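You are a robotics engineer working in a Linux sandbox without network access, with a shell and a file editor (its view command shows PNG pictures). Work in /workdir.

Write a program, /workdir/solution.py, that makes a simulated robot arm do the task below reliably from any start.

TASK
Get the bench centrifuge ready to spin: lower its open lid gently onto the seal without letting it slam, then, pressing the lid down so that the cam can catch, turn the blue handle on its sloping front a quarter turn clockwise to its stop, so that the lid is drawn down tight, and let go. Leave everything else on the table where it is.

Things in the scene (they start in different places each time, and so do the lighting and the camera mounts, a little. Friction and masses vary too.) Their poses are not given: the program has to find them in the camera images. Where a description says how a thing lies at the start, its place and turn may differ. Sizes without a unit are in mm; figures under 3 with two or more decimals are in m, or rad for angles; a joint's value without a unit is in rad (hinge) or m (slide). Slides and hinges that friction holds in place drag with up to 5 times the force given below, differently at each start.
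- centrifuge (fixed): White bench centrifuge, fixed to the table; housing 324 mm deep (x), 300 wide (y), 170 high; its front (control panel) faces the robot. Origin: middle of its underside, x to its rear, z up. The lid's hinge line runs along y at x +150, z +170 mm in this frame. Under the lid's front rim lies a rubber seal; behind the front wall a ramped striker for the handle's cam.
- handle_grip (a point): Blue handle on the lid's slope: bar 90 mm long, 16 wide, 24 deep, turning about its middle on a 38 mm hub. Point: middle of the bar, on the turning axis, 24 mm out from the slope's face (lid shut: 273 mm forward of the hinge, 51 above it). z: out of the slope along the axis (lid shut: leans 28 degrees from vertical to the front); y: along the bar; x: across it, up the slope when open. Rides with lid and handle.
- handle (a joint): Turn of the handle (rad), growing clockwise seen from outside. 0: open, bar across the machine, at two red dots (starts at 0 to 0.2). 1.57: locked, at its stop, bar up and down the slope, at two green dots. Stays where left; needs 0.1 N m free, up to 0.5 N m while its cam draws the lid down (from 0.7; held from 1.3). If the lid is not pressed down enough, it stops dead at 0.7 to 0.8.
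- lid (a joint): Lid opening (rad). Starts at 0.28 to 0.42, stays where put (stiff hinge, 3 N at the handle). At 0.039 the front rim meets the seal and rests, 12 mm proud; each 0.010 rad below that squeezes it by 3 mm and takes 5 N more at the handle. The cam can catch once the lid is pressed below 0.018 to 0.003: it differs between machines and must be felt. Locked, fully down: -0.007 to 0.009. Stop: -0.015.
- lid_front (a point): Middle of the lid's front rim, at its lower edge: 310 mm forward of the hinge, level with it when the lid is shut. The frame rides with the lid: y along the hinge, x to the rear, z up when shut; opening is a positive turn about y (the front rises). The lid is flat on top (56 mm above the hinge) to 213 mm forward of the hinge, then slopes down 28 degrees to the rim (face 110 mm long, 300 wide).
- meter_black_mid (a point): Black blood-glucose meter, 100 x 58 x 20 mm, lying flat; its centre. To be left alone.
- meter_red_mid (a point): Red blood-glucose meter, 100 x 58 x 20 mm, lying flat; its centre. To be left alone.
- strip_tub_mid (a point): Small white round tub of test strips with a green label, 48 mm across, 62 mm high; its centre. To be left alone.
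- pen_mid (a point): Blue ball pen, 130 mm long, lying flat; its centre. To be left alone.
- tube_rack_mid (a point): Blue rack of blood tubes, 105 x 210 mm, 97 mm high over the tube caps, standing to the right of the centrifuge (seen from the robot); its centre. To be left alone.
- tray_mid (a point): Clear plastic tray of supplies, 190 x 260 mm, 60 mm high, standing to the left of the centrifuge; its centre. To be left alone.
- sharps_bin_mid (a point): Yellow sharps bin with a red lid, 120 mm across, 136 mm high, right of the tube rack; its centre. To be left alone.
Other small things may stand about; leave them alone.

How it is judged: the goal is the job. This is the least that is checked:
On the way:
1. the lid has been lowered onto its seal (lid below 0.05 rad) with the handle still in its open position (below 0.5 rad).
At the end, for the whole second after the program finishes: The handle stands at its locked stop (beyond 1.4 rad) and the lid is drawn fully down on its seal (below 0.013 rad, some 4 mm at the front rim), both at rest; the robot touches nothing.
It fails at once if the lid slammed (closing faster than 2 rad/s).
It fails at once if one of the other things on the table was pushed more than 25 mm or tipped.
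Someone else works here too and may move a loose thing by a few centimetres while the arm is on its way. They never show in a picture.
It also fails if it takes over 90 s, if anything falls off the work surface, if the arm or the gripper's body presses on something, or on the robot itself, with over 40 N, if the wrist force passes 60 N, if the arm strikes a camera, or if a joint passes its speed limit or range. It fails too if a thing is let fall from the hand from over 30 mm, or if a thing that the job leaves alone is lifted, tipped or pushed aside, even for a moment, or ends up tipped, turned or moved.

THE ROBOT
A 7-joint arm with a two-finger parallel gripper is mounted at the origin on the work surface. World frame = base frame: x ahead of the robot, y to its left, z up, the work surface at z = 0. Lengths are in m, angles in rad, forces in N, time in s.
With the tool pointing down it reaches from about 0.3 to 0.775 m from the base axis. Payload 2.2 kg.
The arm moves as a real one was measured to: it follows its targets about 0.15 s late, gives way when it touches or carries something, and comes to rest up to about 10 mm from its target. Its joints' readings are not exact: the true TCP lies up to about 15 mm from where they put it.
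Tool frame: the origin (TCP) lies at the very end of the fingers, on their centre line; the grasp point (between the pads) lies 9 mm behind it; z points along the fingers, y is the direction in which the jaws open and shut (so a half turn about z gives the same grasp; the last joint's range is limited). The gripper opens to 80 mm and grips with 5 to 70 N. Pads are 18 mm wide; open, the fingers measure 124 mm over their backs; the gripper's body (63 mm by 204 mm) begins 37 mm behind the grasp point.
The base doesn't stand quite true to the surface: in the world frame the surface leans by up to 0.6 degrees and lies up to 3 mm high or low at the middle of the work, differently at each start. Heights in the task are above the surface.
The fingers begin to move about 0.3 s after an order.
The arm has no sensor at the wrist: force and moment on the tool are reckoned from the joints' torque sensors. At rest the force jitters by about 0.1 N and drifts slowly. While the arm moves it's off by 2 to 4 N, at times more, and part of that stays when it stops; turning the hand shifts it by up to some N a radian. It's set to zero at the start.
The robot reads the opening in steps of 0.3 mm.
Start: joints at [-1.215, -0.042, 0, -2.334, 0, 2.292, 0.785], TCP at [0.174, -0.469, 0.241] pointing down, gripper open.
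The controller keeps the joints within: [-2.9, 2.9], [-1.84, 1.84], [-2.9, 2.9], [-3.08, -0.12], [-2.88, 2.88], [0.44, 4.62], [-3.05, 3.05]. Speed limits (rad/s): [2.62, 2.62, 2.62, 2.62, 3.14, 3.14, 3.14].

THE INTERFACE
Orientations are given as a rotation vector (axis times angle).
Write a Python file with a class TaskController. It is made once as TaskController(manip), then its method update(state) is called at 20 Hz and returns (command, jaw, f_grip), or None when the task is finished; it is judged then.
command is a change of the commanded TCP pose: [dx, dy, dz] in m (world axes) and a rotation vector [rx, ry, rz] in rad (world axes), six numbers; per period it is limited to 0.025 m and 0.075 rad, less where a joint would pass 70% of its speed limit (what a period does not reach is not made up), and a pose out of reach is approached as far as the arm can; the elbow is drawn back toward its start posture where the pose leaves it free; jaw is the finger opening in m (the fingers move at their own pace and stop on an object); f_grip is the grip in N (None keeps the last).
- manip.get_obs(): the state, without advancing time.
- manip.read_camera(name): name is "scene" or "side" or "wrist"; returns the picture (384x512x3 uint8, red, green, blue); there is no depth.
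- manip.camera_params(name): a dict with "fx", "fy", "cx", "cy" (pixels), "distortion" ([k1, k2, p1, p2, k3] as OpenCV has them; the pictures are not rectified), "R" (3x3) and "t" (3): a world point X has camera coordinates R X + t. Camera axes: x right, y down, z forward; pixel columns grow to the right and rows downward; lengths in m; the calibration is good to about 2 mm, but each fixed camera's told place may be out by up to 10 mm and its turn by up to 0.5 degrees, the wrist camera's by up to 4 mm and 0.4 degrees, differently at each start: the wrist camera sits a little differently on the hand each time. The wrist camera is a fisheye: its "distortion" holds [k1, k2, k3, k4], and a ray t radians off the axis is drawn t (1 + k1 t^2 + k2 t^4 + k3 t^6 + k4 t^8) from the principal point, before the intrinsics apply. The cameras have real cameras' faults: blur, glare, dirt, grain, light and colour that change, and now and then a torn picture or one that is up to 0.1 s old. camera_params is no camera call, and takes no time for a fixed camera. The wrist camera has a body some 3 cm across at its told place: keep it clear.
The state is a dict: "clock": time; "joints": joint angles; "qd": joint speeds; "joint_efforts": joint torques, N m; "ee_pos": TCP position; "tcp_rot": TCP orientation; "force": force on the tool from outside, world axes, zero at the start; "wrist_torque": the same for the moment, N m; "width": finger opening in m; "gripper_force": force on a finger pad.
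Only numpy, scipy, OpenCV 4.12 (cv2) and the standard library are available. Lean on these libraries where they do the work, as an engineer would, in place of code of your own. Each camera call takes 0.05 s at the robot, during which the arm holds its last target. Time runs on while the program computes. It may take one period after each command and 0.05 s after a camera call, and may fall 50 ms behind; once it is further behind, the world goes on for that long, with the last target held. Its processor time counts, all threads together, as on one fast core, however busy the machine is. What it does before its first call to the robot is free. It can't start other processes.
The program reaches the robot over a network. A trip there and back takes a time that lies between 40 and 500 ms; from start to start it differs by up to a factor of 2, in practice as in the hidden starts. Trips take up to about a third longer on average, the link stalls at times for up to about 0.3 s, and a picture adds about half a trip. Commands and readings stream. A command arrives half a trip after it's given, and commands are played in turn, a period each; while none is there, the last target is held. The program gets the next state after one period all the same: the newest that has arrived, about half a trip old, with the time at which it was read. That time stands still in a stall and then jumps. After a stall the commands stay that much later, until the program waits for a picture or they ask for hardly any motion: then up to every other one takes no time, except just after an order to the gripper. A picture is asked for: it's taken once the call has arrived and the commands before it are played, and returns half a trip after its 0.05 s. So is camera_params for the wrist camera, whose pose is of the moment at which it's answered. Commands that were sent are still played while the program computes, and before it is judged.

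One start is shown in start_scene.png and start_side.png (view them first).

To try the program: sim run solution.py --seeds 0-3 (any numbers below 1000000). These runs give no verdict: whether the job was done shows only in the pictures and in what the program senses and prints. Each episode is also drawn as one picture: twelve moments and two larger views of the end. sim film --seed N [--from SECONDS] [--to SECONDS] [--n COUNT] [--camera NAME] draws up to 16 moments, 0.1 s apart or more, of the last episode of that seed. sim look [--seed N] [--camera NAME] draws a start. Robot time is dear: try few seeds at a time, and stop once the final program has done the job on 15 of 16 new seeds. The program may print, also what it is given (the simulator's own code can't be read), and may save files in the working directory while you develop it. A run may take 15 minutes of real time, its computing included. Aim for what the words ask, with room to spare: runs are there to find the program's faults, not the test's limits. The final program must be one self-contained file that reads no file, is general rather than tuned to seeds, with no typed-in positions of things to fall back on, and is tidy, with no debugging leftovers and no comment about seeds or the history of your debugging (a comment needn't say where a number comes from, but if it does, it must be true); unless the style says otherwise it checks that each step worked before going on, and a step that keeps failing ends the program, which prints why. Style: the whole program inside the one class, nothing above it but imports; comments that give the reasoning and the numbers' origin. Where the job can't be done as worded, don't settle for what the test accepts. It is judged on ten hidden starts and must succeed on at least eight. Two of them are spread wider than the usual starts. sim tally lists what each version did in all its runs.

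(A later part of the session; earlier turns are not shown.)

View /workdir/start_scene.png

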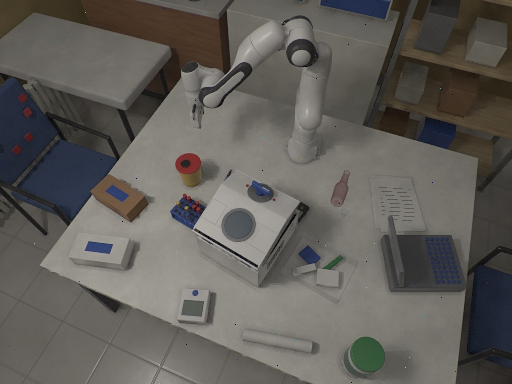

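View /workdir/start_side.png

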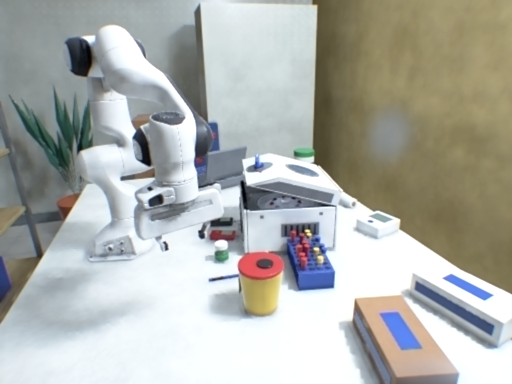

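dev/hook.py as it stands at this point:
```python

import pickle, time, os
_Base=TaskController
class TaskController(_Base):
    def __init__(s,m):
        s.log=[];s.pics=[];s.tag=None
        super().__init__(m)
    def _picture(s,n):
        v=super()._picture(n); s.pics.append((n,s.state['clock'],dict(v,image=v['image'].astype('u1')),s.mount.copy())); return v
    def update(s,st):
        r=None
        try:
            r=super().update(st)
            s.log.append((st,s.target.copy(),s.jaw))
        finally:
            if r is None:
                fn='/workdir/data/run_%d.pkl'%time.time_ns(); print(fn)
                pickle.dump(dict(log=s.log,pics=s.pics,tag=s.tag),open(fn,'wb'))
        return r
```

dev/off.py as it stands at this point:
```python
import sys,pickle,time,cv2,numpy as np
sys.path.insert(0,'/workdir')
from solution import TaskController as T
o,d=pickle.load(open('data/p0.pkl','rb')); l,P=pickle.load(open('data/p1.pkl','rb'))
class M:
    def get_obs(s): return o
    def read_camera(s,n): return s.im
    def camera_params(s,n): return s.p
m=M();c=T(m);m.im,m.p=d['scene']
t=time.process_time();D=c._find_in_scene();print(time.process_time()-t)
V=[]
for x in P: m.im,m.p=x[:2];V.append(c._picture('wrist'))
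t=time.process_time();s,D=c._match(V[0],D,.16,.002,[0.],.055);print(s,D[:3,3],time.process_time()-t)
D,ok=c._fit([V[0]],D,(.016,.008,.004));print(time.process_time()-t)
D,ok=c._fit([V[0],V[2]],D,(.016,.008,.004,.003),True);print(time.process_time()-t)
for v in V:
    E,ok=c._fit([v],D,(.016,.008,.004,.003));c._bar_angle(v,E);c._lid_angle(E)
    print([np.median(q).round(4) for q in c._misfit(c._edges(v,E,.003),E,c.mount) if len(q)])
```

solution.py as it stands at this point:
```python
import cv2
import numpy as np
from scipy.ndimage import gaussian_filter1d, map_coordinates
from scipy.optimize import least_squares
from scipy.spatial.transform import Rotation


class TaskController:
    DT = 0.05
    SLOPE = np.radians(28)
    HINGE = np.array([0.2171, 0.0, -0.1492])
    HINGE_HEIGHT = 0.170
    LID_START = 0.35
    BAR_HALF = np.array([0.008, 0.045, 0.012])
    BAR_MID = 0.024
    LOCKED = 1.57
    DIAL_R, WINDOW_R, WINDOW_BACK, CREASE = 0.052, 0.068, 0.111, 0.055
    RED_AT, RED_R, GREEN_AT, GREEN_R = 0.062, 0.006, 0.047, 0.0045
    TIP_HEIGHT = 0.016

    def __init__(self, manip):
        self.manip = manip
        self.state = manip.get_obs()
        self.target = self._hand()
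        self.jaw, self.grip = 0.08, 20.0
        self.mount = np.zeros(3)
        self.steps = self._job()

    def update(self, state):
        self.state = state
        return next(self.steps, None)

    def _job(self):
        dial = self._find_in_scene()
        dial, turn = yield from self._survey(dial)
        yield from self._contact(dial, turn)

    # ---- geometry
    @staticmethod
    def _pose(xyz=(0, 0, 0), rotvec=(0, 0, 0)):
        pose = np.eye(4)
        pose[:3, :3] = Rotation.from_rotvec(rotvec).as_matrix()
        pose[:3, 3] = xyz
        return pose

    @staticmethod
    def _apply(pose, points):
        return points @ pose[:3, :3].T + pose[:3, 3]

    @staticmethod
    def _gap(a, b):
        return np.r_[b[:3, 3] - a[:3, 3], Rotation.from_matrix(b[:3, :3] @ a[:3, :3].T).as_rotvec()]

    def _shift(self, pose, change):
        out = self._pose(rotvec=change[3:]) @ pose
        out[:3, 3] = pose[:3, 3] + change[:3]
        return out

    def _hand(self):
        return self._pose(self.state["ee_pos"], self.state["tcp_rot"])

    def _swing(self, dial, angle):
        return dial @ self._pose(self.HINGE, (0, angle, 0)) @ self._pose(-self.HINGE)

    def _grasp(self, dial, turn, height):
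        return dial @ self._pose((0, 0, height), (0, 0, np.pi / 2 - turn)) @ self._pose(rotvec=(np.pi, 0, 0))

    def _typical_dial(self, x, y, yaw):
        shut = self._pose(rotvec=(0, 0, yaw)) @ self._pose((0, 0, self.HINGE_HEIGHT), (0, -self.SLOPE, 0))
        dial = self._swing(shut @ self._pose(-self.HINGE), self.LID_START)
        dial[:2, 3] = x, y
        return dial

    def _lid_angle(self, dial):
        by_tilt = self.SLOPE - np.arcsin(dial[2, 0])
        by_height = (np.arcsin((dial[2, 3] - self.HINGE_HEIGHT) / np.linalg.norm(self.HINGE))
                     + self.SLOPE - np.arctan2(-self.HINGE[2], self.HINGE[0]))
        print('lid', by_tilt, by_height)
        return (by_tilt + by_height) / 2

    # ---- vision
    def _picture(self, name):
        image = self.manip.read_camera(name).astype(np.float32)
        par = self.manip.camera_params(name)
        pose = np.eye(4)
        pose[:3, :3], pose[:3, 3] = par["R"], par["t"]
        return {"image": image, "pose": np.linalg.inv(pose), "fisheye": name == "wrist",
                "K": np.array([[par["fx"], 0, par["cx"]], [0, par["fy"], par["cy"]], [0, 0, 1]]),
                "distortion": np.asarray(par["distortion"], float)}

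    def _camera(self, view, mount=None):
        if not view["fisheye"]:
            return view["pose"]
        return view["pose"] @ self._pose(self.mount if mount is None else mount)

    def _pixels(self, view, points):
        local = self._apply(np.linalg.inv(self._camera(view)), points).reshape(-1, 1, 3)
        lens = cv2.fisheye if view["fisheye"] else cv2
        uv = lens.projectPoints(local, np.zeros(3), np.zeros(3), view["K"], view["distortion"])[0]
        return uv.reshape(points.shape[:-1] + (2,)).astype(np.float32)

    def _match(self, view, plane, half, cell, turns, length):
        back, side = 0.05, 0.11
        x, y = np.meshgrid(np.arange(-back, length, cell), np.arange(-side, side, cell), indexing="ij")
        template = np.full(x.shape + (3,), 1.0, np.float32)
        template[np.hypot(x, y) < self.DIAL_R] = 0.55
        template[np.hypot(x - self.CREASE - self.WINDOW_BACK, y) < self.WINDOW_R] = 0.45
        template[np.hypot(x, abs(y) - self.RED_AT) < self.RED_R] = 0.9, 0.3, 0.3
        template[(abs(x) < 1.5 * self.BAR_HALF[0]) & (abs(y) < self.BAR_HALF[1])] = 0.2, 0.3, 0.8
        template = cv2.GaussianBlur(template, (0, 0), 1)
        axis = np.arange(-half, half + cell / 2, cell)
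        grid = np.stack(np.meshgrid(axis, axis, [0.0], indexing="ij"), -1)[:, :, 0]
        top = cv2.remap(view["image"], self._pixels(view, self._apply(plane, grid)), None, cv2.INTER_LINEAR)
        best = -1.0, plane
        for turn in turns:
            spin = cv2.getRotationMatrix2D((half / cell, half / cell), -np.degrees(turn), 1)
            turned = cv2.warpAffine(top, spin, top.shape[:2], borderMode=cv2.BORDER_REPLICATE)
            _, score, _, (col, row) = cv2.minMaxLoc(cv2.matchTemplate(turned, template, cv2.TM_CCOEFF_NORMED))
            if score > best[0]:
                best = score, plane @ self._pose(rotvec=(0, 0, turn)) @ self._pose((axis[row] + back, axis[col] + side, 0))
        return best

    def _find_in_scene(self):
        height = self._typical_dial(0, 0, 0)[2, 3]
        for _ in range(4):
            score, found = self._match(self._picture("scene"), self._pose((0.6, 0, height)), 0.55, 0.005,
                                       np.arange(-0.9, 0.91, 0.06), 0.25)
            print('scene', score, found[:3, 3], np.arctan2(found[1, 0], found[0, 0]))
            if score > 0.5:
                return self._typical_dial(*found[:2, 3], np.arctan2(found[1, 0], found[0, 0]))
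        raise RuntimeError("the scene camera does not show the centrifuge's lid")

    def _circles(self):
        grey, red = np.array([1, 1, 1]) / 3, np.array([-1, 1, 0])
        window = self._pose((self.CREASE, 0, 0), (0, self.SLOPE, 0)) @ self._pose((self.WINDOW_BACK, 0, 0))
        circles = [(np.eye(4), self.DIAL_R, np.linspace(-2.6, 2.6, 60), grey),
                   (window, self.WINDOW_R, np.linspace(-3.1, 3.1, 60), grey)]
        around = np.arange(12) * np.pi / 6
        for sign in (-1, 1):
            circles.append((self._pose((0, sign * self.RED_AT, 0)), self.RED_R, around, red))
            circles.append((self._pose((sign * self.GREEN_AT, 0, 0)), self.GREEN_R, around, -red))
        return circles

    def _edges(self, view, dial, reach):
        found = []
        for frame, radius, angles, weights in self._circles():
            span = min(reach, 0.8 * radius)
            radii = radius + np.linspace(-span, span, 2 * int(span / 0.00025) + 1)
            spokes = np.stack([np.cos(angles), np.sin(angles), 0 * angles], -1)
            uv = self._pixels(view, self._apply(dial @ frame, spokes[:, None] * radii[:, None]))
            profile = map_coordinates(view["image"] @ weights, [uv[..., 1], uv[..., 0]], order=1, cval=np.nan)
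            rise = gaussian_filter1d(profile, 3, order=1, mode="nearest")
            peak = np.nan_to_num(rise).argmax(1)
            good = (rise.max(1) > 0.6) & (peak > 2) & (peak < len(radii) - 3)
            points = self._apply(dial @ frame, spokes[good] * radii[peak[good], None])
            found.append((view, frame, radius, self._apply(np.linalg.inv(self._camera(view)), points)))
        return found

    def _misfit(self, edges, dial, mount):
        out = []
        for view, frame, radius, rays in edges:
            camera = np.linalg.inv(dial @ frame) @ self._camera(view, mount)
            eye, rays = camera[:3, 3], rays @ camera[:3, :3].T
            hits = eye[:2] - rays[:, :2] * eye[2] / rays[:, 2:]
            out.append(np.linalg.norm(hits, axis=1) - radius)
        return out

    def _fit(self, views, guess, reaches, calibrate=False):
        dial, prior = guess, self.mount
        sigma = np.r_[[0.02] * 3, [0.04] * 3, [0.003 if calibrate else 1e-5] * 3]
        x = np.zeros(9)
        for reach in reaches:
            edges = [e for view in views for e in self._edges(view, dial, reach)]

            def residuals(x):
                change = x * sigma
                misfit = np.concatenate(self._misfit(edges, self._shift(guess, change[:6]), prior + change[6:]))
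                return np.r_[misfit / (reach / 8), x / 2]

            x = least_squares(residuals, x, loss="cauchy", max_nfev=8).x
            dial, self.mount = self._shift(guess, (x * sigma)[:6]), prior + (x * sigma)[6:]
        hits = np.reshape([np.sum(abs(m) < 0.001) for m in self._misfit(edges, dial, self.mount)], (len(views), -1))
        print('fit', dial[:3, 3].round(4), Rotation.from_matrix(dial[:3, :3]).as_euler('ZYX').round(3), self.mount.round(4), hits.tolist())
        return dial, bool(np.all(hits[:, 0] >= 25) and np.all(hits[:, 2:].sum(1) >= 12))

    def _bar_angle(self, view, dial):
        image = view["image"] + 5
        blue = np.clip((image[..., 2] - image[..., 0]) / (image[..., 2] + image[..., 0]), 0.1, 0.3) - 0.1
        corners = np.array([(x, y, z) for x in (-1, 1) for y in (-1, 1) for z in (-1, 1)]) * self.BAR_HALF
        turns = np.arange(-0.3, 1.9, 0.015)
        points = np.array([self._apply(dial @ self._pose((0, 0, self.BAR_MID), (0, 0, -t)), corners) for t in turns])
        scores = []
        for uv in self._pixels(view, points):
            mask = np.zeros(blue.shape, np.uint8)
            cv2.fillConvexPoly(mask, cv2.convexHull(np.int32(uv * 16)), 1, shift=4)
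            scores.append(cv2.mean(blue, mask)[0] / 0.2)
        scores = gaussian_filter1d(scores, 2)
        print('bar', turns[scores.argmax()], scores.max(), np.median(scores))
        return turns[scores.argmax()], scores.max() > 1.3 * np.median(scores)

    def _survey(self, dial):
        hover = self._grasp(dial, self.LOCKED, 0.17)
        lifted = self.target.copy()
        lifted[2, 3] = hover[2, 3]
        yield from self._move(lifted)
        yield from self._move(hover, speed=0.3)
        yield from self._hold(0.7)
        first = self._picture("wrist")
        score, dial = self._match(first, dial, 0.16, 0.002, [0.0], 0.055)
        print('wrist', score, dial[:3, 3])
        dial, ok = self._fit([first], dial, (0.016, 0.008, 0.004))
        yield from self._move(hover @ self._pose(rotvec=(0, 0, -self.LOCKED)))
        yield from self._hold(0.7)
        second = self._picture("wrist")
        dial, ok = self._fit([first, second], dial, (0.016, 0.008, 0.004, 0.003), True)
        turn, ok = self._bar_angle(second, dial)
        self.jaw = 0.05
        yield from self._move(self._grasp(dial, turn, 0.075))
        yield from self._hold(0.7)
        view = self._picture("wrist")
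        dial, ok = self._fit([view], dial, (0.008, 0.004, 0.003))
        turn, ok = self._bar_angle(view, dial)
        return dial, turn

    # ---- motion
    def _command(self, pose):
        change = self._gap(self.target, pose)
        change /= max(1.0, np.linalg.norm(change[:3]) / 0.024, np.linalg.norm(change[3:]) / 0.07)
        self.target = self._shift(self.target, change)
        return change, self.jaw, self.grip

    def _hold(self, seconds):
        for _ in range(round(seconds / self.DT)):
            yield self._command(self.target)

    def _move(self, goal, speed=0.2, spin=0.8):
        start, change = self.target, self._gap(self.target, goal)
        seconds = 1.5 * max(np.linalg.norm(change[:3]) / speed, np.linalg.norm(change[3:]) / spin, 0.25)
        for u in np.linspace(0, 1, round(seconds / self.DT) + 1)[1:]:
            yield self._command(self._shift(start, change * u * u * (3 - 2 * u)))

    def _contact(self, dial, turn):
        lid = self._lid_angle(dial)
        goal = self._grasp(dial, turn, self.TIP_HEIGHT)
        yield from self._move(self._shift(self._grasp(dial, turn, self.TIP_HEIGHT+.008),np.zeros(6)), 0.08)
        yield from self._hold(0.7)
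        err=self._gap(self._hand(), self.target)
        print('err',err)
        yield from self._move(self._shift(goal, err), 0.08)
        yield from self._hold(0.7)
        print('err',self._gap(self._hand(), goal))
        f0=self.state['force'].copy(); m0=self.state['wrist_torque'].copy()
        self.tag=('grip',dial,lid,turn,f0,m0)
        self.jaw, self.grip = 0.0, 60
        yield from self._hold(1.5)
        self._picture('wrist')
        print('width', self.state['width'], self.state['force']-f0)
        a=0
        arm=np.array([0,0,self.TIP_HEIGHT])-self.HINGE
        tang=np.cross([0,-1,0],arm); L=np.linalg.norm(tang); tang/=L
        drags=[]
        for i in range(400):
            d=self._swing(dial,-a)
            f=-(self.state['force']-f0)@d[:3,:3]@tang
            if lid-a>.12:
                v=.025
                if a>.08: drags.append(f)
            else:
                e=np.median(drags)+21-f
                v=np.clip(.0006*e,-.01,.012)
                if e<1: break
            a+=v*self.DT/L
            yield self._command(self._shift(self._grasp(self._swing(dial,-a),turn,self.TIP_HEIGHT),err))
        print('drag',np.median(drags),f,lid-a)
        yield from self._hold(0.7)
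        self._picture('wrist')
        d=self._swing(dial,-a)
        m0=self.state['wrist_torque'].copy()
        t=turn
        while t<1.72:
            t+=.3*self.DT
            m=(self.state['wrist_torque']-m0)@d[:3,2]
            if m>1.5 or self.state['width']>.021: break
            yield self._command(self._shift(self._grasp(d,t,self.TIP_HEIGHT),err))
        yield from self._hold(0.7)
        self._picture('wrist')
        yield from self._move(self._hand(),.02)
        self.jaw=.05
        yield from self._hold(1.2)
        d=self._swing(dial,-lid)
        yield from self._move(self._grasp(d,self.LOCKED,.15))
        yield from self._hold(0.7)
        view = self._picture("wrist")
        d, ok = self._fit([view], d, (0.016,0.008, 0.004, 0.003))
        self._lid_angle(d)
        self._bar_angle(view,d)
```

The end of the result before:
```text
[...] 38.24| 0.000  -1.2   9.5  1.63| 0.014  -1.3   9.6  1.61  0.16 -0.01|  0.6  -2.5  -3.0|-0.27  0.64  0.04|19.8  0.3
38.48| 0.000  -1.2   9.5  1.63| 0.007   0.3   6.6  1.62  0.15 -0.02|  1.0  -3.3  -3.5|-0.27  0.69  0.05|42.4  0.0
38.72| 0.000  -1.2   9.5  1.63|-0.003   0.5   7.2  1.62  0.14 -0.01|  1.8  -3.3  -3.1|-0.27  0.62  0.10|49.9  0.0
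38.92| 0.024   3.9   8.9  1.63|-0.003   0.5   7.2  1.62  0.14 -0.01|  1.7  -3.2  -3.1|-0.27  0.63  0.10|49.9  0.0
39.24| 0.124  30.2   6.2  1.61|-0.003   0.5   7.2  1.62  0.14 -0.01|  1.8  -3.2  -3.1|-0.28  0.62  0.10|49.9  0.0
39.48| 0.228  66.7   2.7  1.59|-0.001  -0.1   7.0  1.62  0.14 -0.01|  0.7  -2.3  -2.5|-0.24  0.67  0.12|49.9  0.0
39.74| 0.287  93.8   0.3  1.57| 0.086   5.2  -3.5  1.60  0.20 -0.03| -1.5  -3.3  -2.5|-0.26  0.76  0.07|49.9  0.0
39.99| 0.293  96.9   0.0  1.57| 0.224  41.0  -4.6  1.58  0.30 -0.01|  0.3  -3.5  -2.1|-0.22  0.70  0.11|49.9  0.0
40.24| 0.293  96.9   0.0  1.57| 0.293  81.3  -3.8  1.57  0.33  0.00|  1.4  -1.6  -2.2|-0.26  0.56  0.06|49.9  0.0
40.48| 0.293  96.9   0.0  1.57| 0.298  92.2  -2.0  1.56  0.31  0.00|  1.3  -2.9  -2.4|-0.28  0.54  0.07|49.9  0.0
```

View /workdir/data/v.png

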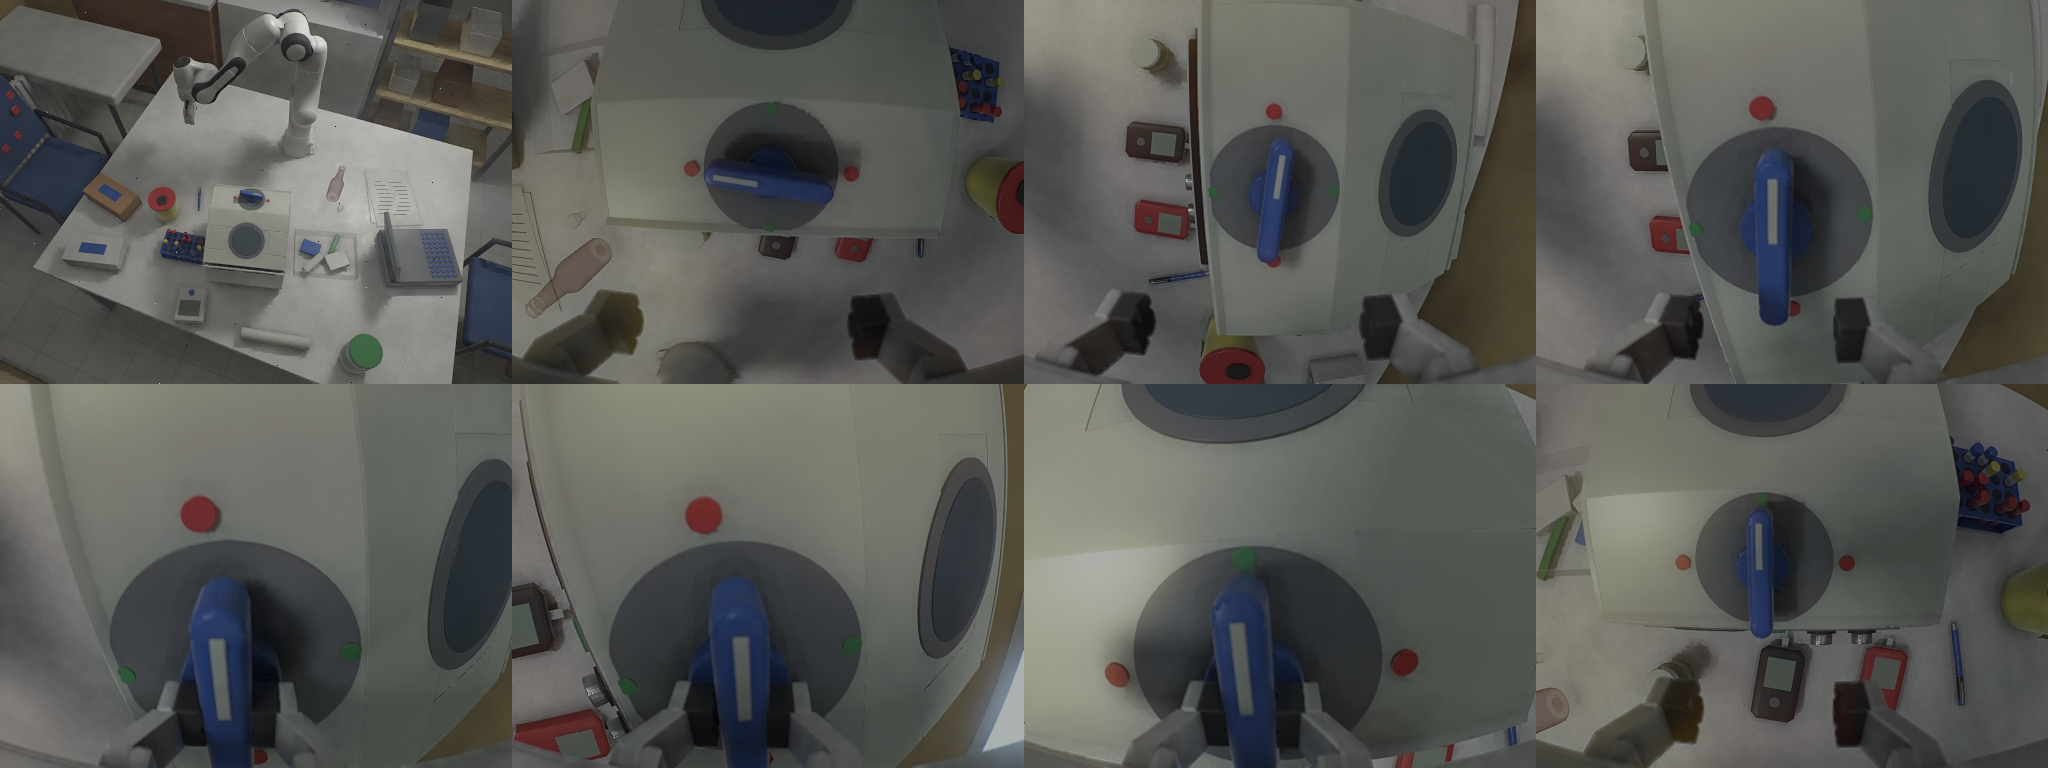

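```bash
cd /workdir; cat > solution.py <<'E'
import cv2
import numpy as np
from scipy.ndimage import gaussian_filter1d, map_coordinates
from scipy.optimize import least_squares
from scipy.spatial.transform import Rotation


class TaskController:
    """Shuts and locks the centrifuge, holding it by its handle throughout.

    The scene camera finds the lid roughly and the wrist camera exactly. The hand grips
    the bar, follows the lid's arc down, presses by force, turns until it feels the stop,
    lets go and looks at the result.

    Poses are 4x4 matrices. The "dial" frame lies in the lid's sloping face on the
    handle's axis: x up the slope, y along the hinge, z out of the face.
    """

    DT = 0.05
    GIVE_UP_AT = 82.0  # leaves time to let go within the 90 s

    # From the task's description.
    SLOPE = np.radians(28)
    HINGE = np.array([0.2171, 0.0, -0.1492])  # 273 mm behind, 51 below the grip; dial frame
    HINGE_HEIGHT = 0.170
    CREASE = 0.055  # the flat top begins half the face's length up the slope
    BAR_HALF = np.array([0.008, 0.045, 0.012])
    BAR_MID = 0.024
    LID_START, LID_ON_SEAL = 0.35, 0.039  # the first is the middle of the starting range
    CATCH, LOCKED = 0.75, 1.57  # handle angles: where the cam may be blocked, and the stop

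    # The lid's markings, measured in wrist pictures and checked against its 300 mm width.
    DIAL_R = 0.052
    WINDOW_R, WINDOW_BACK = 0.068, 0.111  # round window; its centre behind the crease
    RED_AT, RED_R = 0.062, 0.006
    GREEN_AT, GREEN_R = 0.047, 0.0045

    # Fingertips' height over the face. The bar spans 12 to 36 mm, so the pads lie wholly
    # on it and clear the hub by 4 mm.
    TIP_HEIGHT = 0.016
    JAW_OPEN, GRIP = 0.05, 60.0

    # Squeezing the seal from 0.039 to 0.003 rad, where every cam catches, takes 18 N on
    # top of the hinge's drag. The margin and the further tries cover force errors.
    PRESSES = (20.0, 25.0, 30.0)
    MAX_DRAG = 15.0  # five times the hinge's nominal 3 N
    MAX_PRESS, MAX_FORCE = 45.0, 52.0  # short of the wrist's 60 N

    def __init__(self, manip):
        self.manip = manip
        self.state = manip.get_obs()
        self.target = self._hand()  # commands are increments, so their sum is kept here
        self.jaw = 0.08
        self.mount = np.zeros(3)  # error of the wrist camera's told place, camera axes
        self.drag = self.MAX_DRAG / 2  # hinge friction at the handle, until it is felt
        self.holding = False
        # Set on gripping: the dial as seen, the frame that defines the lid's arc and its
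        # angle then, the force reading at rest, the offset added to the target, and the
        # commanded angles of lid and handle.
        self.dial = self.arc = self.arc_lid = self.tare = self.trim = None
        self.lid = self.turn = None
        self.steps = self._run()

    def update(self, state):
        self.state = state
        return next(self.steps, None)

    # ------------------------------------------------------------------ the job

    def _run(self):
        try:
            yield from self._job()
        except RuntimeError as reason:
            print("Giving up:", reason)
            if self.holding:
                yield from self._let_go()

    def _job(self):
        dial, turn = yield from self._survey(self._find_in_scene())
        for _ in range(3):
            self._check_time()
            self.jaw = self.JAW_OPEN
            yield from self._move(self._grasp(dial, turn, 0.075))
            dial, turn = yield from self._look(dial)
            if (yield from self._take_hold(dial, turn)):
                yield from self._shut_and_lock()
                dial, turn = self._swing(0.0) @ dial, self.LOCKED
            yield from self._let_go()
            yield from self._move(self._grasp(dial, turn, 0.13), speed=0.12)
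            dial, turn = yield from self._look(dial)
            # The picture gives the lid's angle only to some 0.04 rad; what shows that it
            # is fully down is the handle, which cannot pass the cam otherwise.
            if turn > self.LOCKED - 0.09 and self._lid_angle(dial) < 0.1:
                print(f"Locked: the handle is seen at {turn:.2f} rad.")
                return
            print(f"Not locked: handle at {turn:.2f} rad, lid at {self._lid_angle(dial):.2f} rad.")
        raise RuntimeError("the handle is not at its stop after three grips")

    def _check_time(self):
        if self.state["clock"] > self.GIVE_UP_AT:
            raise RuntimeError("out of time")

    def _survey(self, dial):
        """Measures the lid from above, twice, a quarter turn of the hand apart.

        The turn shows where the camera really sits relative to the tool's axis.
        """
        hover = self._grasp(dial, self.LOCKED, 0.17)
        lifted = self.target.copy()
        lifted[2, 3] = hover[2, 3]  # rise first, to cross above everything on the table
        yield from self._move(lifted)
        yield from self._move(hover, speed=0.25)
        dial, _ = yield from self._look(dial)
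        first = self.view
        yield from self._move(hover @ self._pose(rotvec=(0, 0, -self.LOCKED)))
        return (yield from self._look(dial, earlier=first))

    def _take_hold(self, dial, turn):
        """Grips the bar; tells whether it is between the pads."""
        above = self._grasp(dial, turn, self.TIP_HEIGHT + 0.008)
        yield from self._move(above, speed=0.08, guard=15.0)
        yield from self._settle()
        # Friction stops the arm short of its target, and by as much on the last 8 mm.
        self.trim = self._gap(self._hand(), above)
        goal = self._shift(self._grasp(dial, turn, self.TIP_HEIGHT), self.trim)
        yield from self._move(goal, speed=0.08, guard=15.0)
        yield from self._settle()
        self.tare = self.state["force"].copy()

        # The dial's seen tilt includes the hand's own error, so it is right for aiming
        # the hand; the arc is laid about a level hinge.
        self.dial, self.turn = dial, turn
        self.lid = self.arc_lid = self._lid_angle(dial)
        self.arc = self._level_dial(self._yaw(dial), self.lid)
        self.arc[:3, 3] = dial[:3, 3]

        self.jaw, self.holding = 0.0, True
        yield from self._wait_for(lambda: self.state["gripper_force"] > 0.8 * self.GRIP)
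        return self._has_bar()

    def _has_bar(self):
        return abs(self.state["width"] - 2 * self.BAR_HALF[0]) < 0.006

    def _shut_and_lock(self):
        for squeeze in self.PRESSES:
            yield from self._press(squeeze)
            reached = yield from self._turn_to_stop()
            if reached > (self.CATCH + self.LOCKED) / 2:
                return
            print(f"The handle stopped at {reached:.2f} rad with {squeeze:.0f} N on the seal.")
            while self.turn > self.CATCH - 0.3:  # free the cam before pressing harder
                self.turn -= 0.4 * self.DT
                yield self._held_command()
        raise RuntimeError("the cam does not catch, however hard the lid is pressed")

    def _press(self, squeeze):
        """Lowers the lid along its arc until the seal pushes back with `squeeze` N.

        Arm and seal together give about 0.55 N/mm (measured), so 1 mm/s per N of error
        is steady even with 0.8 s of delay. At 20 mm/s the lid closes at 0.07 rad/s.
        """
        drags, pushes = [], []
        while True:
            lid, _, push, aside = self._feel()
            # Under way, and clear of the seal whatever the error in the lid's angle.
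            if 0.11 < lid < self.arc_lid - 0.04:
                drags.append(push)
                self.drag = np.clip(np.median(drags), 0.0, self.MAX_DRAG + 3.0)
            pushes.append(push)
            wanted = min(self.drag + squeeze, self.MAX_PRESS)
            if np.mean(pushes[-4:]) > wanted - 1.0:
                break
            if lid < -0.12:
                raise RuntimeError("the seal was not felt where it should be")
            speed = np.clip(0.001 * (wanted - push), 0.002, 0.02)
            self.lid -= speed * self.DT / np.linalg.norm(self.HINGE)
            self.trim[:3] += 0.0003 * self.DT * aside  # yield to forces across the arc
            yield self._held_command()
        if lid > 0.12:
            raise RuntimeError("something stops the lid above its seal")

    def _turn_to_stop(self):
        """Turns clockwise until the hand gets no further; returns the angle reached.

        The wrist gives about 13 N m/rad (measured). Where a stop may come the target
        leads the hand by 0.15 rad at most, which bounds the torque whatever the delay.
        """
        mark, since = -np.inf, self.state["clock"]
        while True:
            turn = self._feel()[1]
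            ahead = self.CATCH if turn < self.CATCH + 0.2 else self.LOCKED
            limit = min(max(turn, ahead), self.LOCKED + 0.03) + 0.15
            self.turn = min(self.turn + 0.35 * self.DT, max(limit, self.turn))
            if turn > mark + 0.015 or self.turn < limit - 0.02:
                mark, since = turn, self.state["clock"]
            elif self.state["clock"] - since > 1.3:  # longer than any round trip and stall
                return turn
            yield self._held_command()

    def _let_go(self):
        """Unloads the arm first, so that it does not spring when the jaws open."""
        for _ in range(50):
            yield self._command(self._shift(self.target, 0.07 * self._gap(self.target, self._hand())))
        self.jaw, self.holding = self.JAW_OPEN, False
        if not (yield from self._wait_for(lambda: self.state["width"] > self.JAW_OPEN - 0.005)):
            print("The jaws did not open fully.")
        yield from self._move(self.target @ self._pose((0, 0, -0.05)), speed=0.1)

    # ------------------------------------------------------------------ holding the handle

    def _swing(self, lid):
        """The motion, in the world, that takes the lid from where it was gripped to `lid`."""
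        about_hinge = self._pose(self.HINGE, (0, lid - self.arc_lid, 0)) @ self._pose(-self.HINGE)
        return self.arc @ about_hinge @ np.linalg.inv(self.arc)

    def _held_command(self):
        # Below the seal the target runs on mainly to load the arm, so its tilt stays put.
        grasp = self._grasp(self.dial, self.turn, self.TIP_HEIGHT)
        pose = self._swing(max(self.lid, self.LID_ON_SEAL)) @ grasp
        pose[:3, 3] = (self._swing(self.lid) @ grasp)[:3, 3]
        return self._command(self._shift(pose, self.trim))

    def _feel(self):
        """Lid and handle angles by the hand's pose, the closing force, and the force across it."""
        force = self.state["force"] - self.tare
        if np.linalg.norm(force) > self.MAX_FORCE:
            raise RuntimeError("too much force on the hand")
        if not self._has_bar():
            raise RuntimeError("the bar slipped in the fingers")
        self._check_time()
        hand = self._hand()
        now = self._apply(np.linalg.inv(self.arc), hand[:3, 3]) - self.HINGE
        then = np.array([0, 0, self.TIP_HEIGHT]) - self.HINGE
        lid = self.arc_lid + np.arctan2(now[2], -now[0]) - np.arctan2(then[2], -then[0])
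        bar = (self._swing(lid) @ self.dial)[:3, :3].T @ hand[:3, 0]
        opening = self.arc[:3, :3] @ np.cross((0, 1, 0), now)
        opening /= np.linalg.norm(opening)
        push = force @ opening
        return lid, np.arctan2(bar[0], bar[1]), push, force - push * opening

    # ------------------------------------------------------------------ motion

    def _command(self, pose):
        change = self._gap(self.target, pose)
        # Stay inside the limits per period, or self.target would lose track.
        change /= max(1.0, np.linalg.norm(change[:3]) / 0.024, np.linalg.norm(change[3:]) / 0.07)
        self.target = self._shift(self.target, change)
        return change, self.jaw, self.GRIP

    def _move(self, goal, speed=0.2, spin=0.8, guard=None):
        """Eased straight move, whose peak speed is 1.5 times its mean."""
        start, change = self.target, self._gap(self.target, goal)
        force = self.state["force"].copy()
        seconds = 1.5 * max(np.linalg.norm(change[:3]) / speed, np.linalg.norm(change[3:]) / spin, 0.25)
        for u in np.linspace(0, 1, round(seconds / self.DT) + 1)[1:]:
            if guard and np.linalg.norm(self.state["force"] - force) > guard:
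                yield from self._move(start, speed)
                raise RuntimeError("the hand ran into something on its way to the handle")
            yield self._command(self._shift(start, change * u * u * (3 - 2 * u)))

    def _hold(self, seconds):
        for _ in range(round(seconds / self.DT)):
            yield self._command(self.target)

    def _settle(self):
        """Waits until the state shows the arm at rest after the commands sent so far."""
        yield from self._hold(0.5)
        self.manip.camera_params("wrist")  # answered only once they have been played
        yield from self._hold(0.1)

    def _wait_for(self, condition, seconds=3.0):
        for _ in range(round(seconds / self.DT)):
            if condition():
                return True
            yield self._command(self.target)
        return False

    # ------------------------------------------------------------------ geometry

    @staticmethod
    def _pose(xyz=(0, 0, 0), rotvec=(0, 0, 0)):
        pose = np.eye(4)
        pose[:3, :3] = Rotation.from_rotvec(rotvec).as_matrix()
        pose[:3, 3] = xyz
        return pose

    @staticmethod
    def _apply(pose, points):
        return points @ pose[:3, :3].T + pose[:3, 3]

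    @staticmethod
    def _gap(a, b):
        """Translation and rotation vector, in world axes, from pose a to pose b."""
        return np.r_[b[:3, 3] - a[:3, 3], Rotation.from_matrix(b[:3, :3] @ a[:3, :3].T).as_rotvec()]

    @staticmethod
    def _yaw(pose):
        return np.arctan2(-pose[0, 1], pose[1, 1])

    def _shift(self, pose, change):
        """The inverse of _gap."""
        out = self._pose(rotvec=change[3:]) @ pose
        out[:3, 3] = pose[:3, 3] + change[:3]
        return out

    def _hand(self):
        return self._pose(self.state["ee_pos"], self.state["tcp_rot"])

    def _grasp(self, dial, turn, height):
        """Hand pose on the handle's axis, jaws across the bar.

        Of the two such poses this one keeps the last joint mid-range through the turn.
        """
        return dial @ self._pose((0, 0, height), (0, 0, np.pi / 2 - turn)) @ self._pose(rotvec=(np.pi, 0, 0))

    def _level_dial(self, yaw, lid):
        """The dial of a level machine whose hinge passes over the origin."""
        hinge = self._pose((0, 0, self.HINGE_HEIGHT), (0, 0, yaw))
        return hinge @ self._pose(rotvec=(0, lid - self.SLOPE, 0)) @ self._pose(-self.HINGE)

    def _lid_angle(self, dial):
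        """Mean of what the dial's tilt and its height say; their errors are of a size."""
        rise = np.arcsin(np.clip((dial[2, 3] - self.HINGE_HEIGHT) / np.linalg.norm(self.HINGE), -1, 1))
        by_height = self.SLOPE + rise - np.arctan2(-self.HINGE[2], self.HINGE[0])
        by_tilt = self.SLOPE - np.arcsin(dial[2, 0])
        return (by_height + by_tilt) / 2

    # ------------------------------------------------------------------ vision

    def _find_in_scene(self):
        """Searches all that lies before the robot, for a machine facing it within 1 rad."""
        plane = self._pose((0.6, 0, self._level_dial(0, self.LID_START)[2, 3]))
        for _ in range(5):
            view = self._picture("scene")
            score, found = self._match(view, plane, 0.55, 0.005, np.arange(-1.0, 1.01, 0.05), 0.25)
            if score > 0.6:
                dial = self._level_dial(self._yaw(found), self.LID_START)
                dial[:3, 3] = found[:3, 3]
                return dial
        raise RuntimeError("the scene camera does not show the centrifuge's lid")

    def _look(self, guess, earlier=None):
        """Dial pose and handle angle by the wrist camera; a poor picture is taken again.

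        With an `earlier` view from another turn of the hand, the camera's mount is fitted too.
        """
        yield from self._hold(0.6)
        for _ in range(5):
            self.view = self._picture("wrist")
            _, rough = self._match(self.view, guess, 0.15, 0.002, [0.0], self.CREASE)
            dial, mount, good = self._fit([self.view] + ([earlier] if earlier else []), rough)
            if good:
                self.mount = mount
                turn, clear = self._bar_angle(self.view, dial)
                if clear:
                    return dial, turn
            yield from self._hold(0.2)
        raise RuntimeError("the wrist camera does not show the handle and its dial")

    def _picture(self, name):
        image = self.manip.read_camera(name).astype(np.float32)
        told = self.manip.camera_params(name)
        pose = np.eye(4)
        pose[:3, :3], pose[:3, 3] = told["R"], told["t"]
        return {"image": image, "pose": np.linalg.inv(pose), "fisheye": name == "wrist",
                "K": np.array([[told["fx"], 0, told["cx"]], [0, told["fy"], told["cy"]], [0, 0, 1]]),
                "distortion": np.asarray(told["distortion"], float)}

    def _pixels(self, view, points, mount):
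        local = (self._apply(np.linalg.inv(view["pose"]), points) - mount).reshape(-1, 1, 3)
        lens = cv2.fisheye if view["fisheye"] else cv2
        uv = lens.projectPoints(local, np.zeros(3), np.zeros(3), view["K"], view["distortion"])[0]
        return uv.reshape(points.shape[:-1] + (2,)).astype(np.float32)

    def _match(self, view, plane, half, cell, yaws, length):
        """Finds a sketch of the lid in the picture rectified onto `plane`: (score, dial).

        The sketch reaches `length` behind the dial's centre. Normalised correlation makes
        the match indifferent to the light's level and largely to its colour.
        """
        front, side = 0.05, 0.1
        x, y = np.meshgrid(np.arange(-front, length, cell), np.arange(-side, side, cell), indexing="ij")
        sketch = np.ones(x.shape + (3,), np.float32)
        sketch[np.hypot(x, y) < self.DIAL_R] = 0.55
        sketch[np.hypot(x - self.CREASE - self.WINDOW_BACK, y) < self.WINDOW_R] = 0.45
        sketch[np.hypot(x, abs(y) - self.RED_AT) < self.RED_R] = 0.9, 0.3, 0.3
        sketch[np.hypot(x, y) < self.DIAL_R / 2] = 0.2, 0.3, 0.7  # the handle, at any angle
        sketch = cv2.GaussianBlur(sketch, (0, 0), 1)

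        axis = np.arange(-half, half + cell / 2, cell)
        grid = np.stack(np.meshgrid(axis, axis, [0.0], indexing="ij"), -1)[:, :, 0]
        uv = self._pixels(view, self._apply(plane, grid), self.mount)
        top = cv2.remap(view["image"], uv, None, cv2.INTER_LINEAR, borderMode=cv2.BORDER_REPLICATE)
        best = -1.0, plane
        for yaw in yaws:
            spin = cv2.getRotationMatrix2D((half / cell, half / cell), -np.degrees(yaw), 1)
            turned = cv2.warpAffine(top, spin, top.shape[:2], borderMode=cv2.BORDER_REPLICATE)
            _, score, _, (col, row) = cv2.minMaxLoc(cv2.matchTemplate(turned, sketch, cv2.TM_CCOEFF_NORMED))
            if score > best[0]:
                centre = self._pose((axis[row] + front, axis[col] + side, 0))
                best = score, plane @ self._pose(rotvec=(0, 0, yaw)) @ centre
        return best

    def _circles(self):
        """The markings as (frame on the dial, radius, angles sampled, colour mix).

        Each mix rises outwards across the rim. The lid's lip hides the dial's front.
        """
        grey, red = np.ones(3) / 3, np.array([-1.0, 1.0, 0.0])
        window = self._pose((self.CREASE, 0, 0), (0, self.SLOPE, 0)) @ self._pose((self.WINDOW_BACK, 0, 0))
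        circles = [(np.eye(4), self.DIAL_R, np.linspace(-2.6, 2.6, 60), grey),
                   (window, self.WINDOW_R, np.linspace(-3.1, 3.1, 60), grey)]
        around = np.arange(12) * np.pi / 6
        for sign in (-1, 1):
            circles.append((self._pose((0, sign * self.RED_AT, 0)), self.RED_R, around, red))
            circles.append((self._pose((sign * self.GREEN_AT, 0, 0)), self.GREEN_R, around, -red))
        return circles

    def _edges(self, view, dial, mount, reach):
        """Rays, in camera axes, to the sharpest edge within `reach` of each expected rim."""
        found = []
        for frame, radius, angles, mix in self._circles():
            span = min(reach, 0.8 * radius)
            radii = radius + np.arange(-span, span, 0.00025)
            spokes = np.stack([np.cos(angles), np.sin(angles), 0 * angles], -1)
            uv = self._pixels(view, self._apply(dial @ frame, spokes[:, None] * radii[:, None]), mount)
            profile = map_coordinates(view["image"] @ mix, [uv[..., 1], uv[..., 0]], order=1, cval=np.nan)
            rise = gaussian_filter1d(profile, 3, order=1, mode="nearest")
            peak = np.nan_to_num(rise).argmax(1)
            good = (rise.max(1) > 0.6) & (peak > 2) & (peak < len(radii) - 3)
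            points = self._apply(dial @ frame, spokes[good] * radii[peak[good], None])
            found.append((view, frame, radius, self._apply(np.linalg.inv(view["pose"]), points) - mount))
        return found

    def _misfit(self, edges, dial, mount):
        """For each marking, how far from its rim the rays meet its plane."""
        out, to_dial = [], np.linalg.inv(dial)
        for view, frame, radius, rays in edges:
            camera = np.linalg.inv(frame) @ to_dial @ view["pose"]
            eye, rays = self._apply(camera, mount), rays @ camera[:3, :3].T
            out.append(np.linalg.norm(eye[:2] - rays[:, :2] * eye[2] / rays[:, 2:], axis=1) - radius)
        return out

    def _fit(self, views, guess):
        """Fits the markings' rims to the views, in a narrowing band: (dial, mount, good)."""
        # How far the unknowns are expected to move; one view cannot tell the mount.
        sigma = np.repeat([0.02, 0.04, 0.003 if len(views) > 1 else 0.0], 3)

        def unpack(x):
            return self._shift(guess, (x * sigma)[:6]), self.mount + (x * sigma)[6:]

        def residuals(x, edges, noise):
            return np.r_[np.concatenate(self._misfit(edges, *unpack(x))) / noise, x / 2]

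        x = np.zeros(9)
        for reach in (0.016, 0.008, 0.004, 0.003):
            edges = [e for view in views for e in self._edges(view, *unpack(x), reach)]
            x = least_squares(residuals, x, args=(edges, reach / 8), loss="cauchy", max_nfev=8).x
        dial, mount = unpack(x)
        # Good: half the dial's rim and a dot's worth of edges lie within 1 mm, in each view.
        hits = np.reshape([np.sum(abs(m) < 0.001) for m in self._misfit(edges, dial, mount)], (len(views), -1))
        return dial, mount, hits[:, 0].min() >= 30 and hits[:, 2:].sum(1).min() >= 12

    def _bar_angle(self, view, dial):
        """The handle angle at which the bar's outline holds the most blue: (angle, clear)."""
        image = cv2.GaussianBlur(view["image"], (0, 0), 1) + 5
        blue = np.log(image[..., 2] / image[..., 0])
        corners = np.array([(x, y, z) for x in (-1, 1) for y in (-1, 1) for z in (-1, 1)]) * self.BAR_HALF
        turns = np.arange(-0.3, 1.9, 0.01)
        bars = np.array([self._apply(dial @ self._pose((0, 0, self.BAR_MID), (0, 0, -t)), corners) for t in turns])
        outlines = [cv2.convexHull(np.int32(uv * 16)) for uv in self._pixels(view, bars, self.mount)]

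        def mask(hulls):
            out = np.zeros(blue.shape, np.uint8)
            for hull in hulls:
                cv2.fillConvexPoly(out, hull, 1, shift=4)
            return out

        # The swept area holds only bar and dial, so Otsu's threshold parts them in any
        # light; closing fills the bar's white stripe.
        level = np.uint8(np.clip(80 * blue + 100, 0, 255))
        split, _ = cv2.threshold(level[mask(outlines) > 0], 0, 1, cv2.THRESH_OTSU)
        bar = cv2.morphologyEx(np.uint8(level > split), cv2.MORPH_CLOSE, np.ones((13, 13), np.uint8))
        scores = gaussian_filter1d([cv2.mean(bar, mask([hull]))[0] for hull in outlines], 3)
        return turns[scores.argmax()], scores.max() > max(0.6, 1.2 * np.median(scores))
E
python3 - <<'E'
s=open('/workdir/solution.py').read()
s=s.replace("        self.holding = False\n        # Set","        self.view = None  # the last wrist picture\n        self.holding = False\n        # Set")
open('/workdir/solution.py','w').write(s)
E
cat > dev/hook.py <<'E'

import pickle, time, os
_Base=TaskController
class TaskController(_Base):
    def __init__(s,m):
        s.log=[];s.pics=[];s.tag=None
        super().__init__(m)
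    def _picture(s,n):
        v=super()._picture(n); s.pics.append((n,s.state['clock'],dict(v,image=v['image'].astype('u1')),s.mount.copy())); return v
    def _match(s,*a):
        r=super()._match(*a); s.sc=r[0]
        if not a[0]['fisheye']: print('scene %.2f'%r[0],r[1][:2,3].round(3),'%.2f'%s._yaw(r[1]))
        return r
    def _fit(s,v,g):
        d,m,ok=super()._fit(v,g)
        h=[int(np.sum(abs(q)<.001)) for q in s._misfit(s._edges(v[0],d,m,.003),d,m)]
        print('t%.1f m%.2f'%(s.state['clock'],s.sc),d[:3,3].round(4),Rotation.from_matrix(d[:3,:3]).as_euler('ZYX').round(3),(m*1e3).round(1),h,ok,'lid %.3f bar %.2f'%(s._lid_angle(d),s._bar_angle(v[0],d)[0]));return d,m,ok
    def _press(s,q):
        if s.tag is None: s.tag=('grip',s.dial,s.arc_lid,s.turn,s.tare,s.state['wrist_torque'].copy())
        yield from super()._press(q); f=s._feel()
        print('t%.1f pressed lid %.3f push %.1f aside %.1f drag %.1f w %.1f'%(s.state['clock'],f[0],f[2],np.linalg.norm(f[3]),s.drag,s.state['width']*1e3))
    def _turn_to_stop(s):
        r=yield from super()._turn_to_stop(); f=s._feel()
        print('t%.1f turned %.2f lid %.3f push %.1f aside %.1f Mz %.2f w %.1f'%(s.state['clock'],r,f[0],f[2],np.linalg.norm(f[3]),(s.state['wrist_torque']-s.tag[5])@s._hand()[:3,2],s.state['width']*1e3)); return r
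    def update(s,st):
        r=None
        try:
            r=super().update(st)
            s.log.append((st,s.target.copy(),s.jaw))
        finally:
            if r is None:
                fn='/workdir/data/run_%d.pkl'%time.time_ns()
                pickle.dump(dict(log=s.log,pics=s.pics,tag=s.tag),open(fn,'wb'))
        return r
E
cat > dev/off.py <<'E'
import sys,pickle,time,cv2,glob,numpy as np
sys.path.insert(0,'/workdir')
exec(open('solution.py').read()+open('dev/hook.py').read())
o,d=pickle.load(open('data/p0.pkl','rb')); l,P=pickle.load(open('data/p1.pkl','rb'))
class M:
    def get_obs(s): return o
    def read_camera(s,n): return s.im
    def camera_params(s,n): return s.p
m=M();c=TaskController(m);m.im,m.p=d['scene']
D=c._find_in_scene()
for x in P[:6]:
    m.im,m.p=x[:2];t=time.process_time()
    try:
        g=c._look(D)
        while 1: next(g)
    except StopIteration as e: print(time.process_time()-t)
m.p=d['scene'][1]
for f in sorted(glob.glob('pics/look_*.png'))+['start_scene.png']:
    if f.endswith('_4.png'): continue
    m.im=cv2.imread(f)[...,::-1];c._find_in_scene()
r=pickle.load(open(sorted(glob.glob('data/run*'))[0],'rb'))
print((np.abs([x[0]['qd'] for x in r['log']])).max(0),[r['log'][i][0]['clock'] for i in np.abs([x[0]['qd'] for x in r['log']]).argmax(0)])
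E
for s in $(seq 10 29); do sim look --seed $s >/dev/null; done; python3 dev/off.py
```

```text
scene 0.91 [ 0.541 -0.045] 0.30
t0.0 m0.86 [ 0.5359 -0.0504  0.306 ] [ 0.271 -0.076 -0.034] [0. 0. 0.] [57, 21, 12, 12, 12, 12] True lid 0.421 bar 0.16
0.13597306700000011
t0.0 m0.80 [ 0.5349 -0.0459  0.3066] [ 0.277 -0.098 -0.038] [0. 0. 0.] [58, 0, 12, 11, 12, 12] True lid 0.411 bar 0.11
0.13154168199999994
t0.0 m0.82 [ 0.5376 -0.0581  0.3054] [ 0.269 -0.086 -0.046] [0. 0. 0.] [56, 53, 10, 9, 12, 12] True lid 0.414 bar 0.15
0.14272776499999984
t0.0 m0.83 [ 0.5356 -0.0589  0.3037] [ 0.269 -0.082 -0.043] [0. 0. 0.] [56, 59, 12, 8, 12, 12] True lid 0.413 bar 0.16
0.13468485499999994
t0.0 m0.75 [ 0.5369 -0.0545  0.3056] [ 0.277 -0.09  -0.046] [0. 0. 0.] [56, 47, 6, 9, 12, 11] True lid 0.413 bar 0.13
0.12962564
t0.0 m0.61 [ 0.5365 -0.0518  0.3058] [ 0.282 -0.093 -0.045] [0. 0. 0.] [56, 45, 3, 10, 12, 10] True lid 0.412 bar 0.13
0.12162519000000005
scene 0.92 [ 0.541 -0.045] 0.30
scene 0.93 [ 0.553 -0.038] -0.05
scene 0.92 [0.504 0.05 ] -0.10
scene 0.91 [0.54 0.04] 0.00
scene 0.83 [ 0.494 -0.03 ] -0.15
scene 0.90 [ 0.464 -0.11 ] -0.35
scene 0.91 [0.472 0.011] 0.15
scene 0.89 [ 0.522 -0.014] -0.15
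scene 0.89 [ 0.49  -0.039] -0.20
scene 0.92 [0.54  0.049] 0.10
scene 0.93 [ 0.51  -0.008] -0.25
scene 0.93 [0.504 0.035] -0.15
scene 0.79 [ 0.552 -0.025] -0.10
scene 0.91 [ 0.477 -0.073] -0.10
scene 0.86 [ 0.477 -0.103] -0.20
scene 0.86 [ 0.5   -0.045] -0.10
scene 0.91 [ 0.472 -0.071] -0.40
scene 0.90 [ 0.51  -0.004] 0.10
scene 0.92 [0.511 0.019] -0.05
scene 0.87 [0.491 0.025] -0.05
scene 0.93 [0.519 0.002] 0.50
scene 0.95 [0.553 0.034] 0.40
scene 0.82 [ 0.5   -0.036] 0.20
scene 0.87 [ 0.491 -0.019] -0.15
[0.63578868 0.81889139 0.26904429 0.3851955  1.97081392 0.85576197
 1.68883486] [39.85, 39.9917, 39.85, 1.7167, 39.7417, 39.9917, 39.7417]
```

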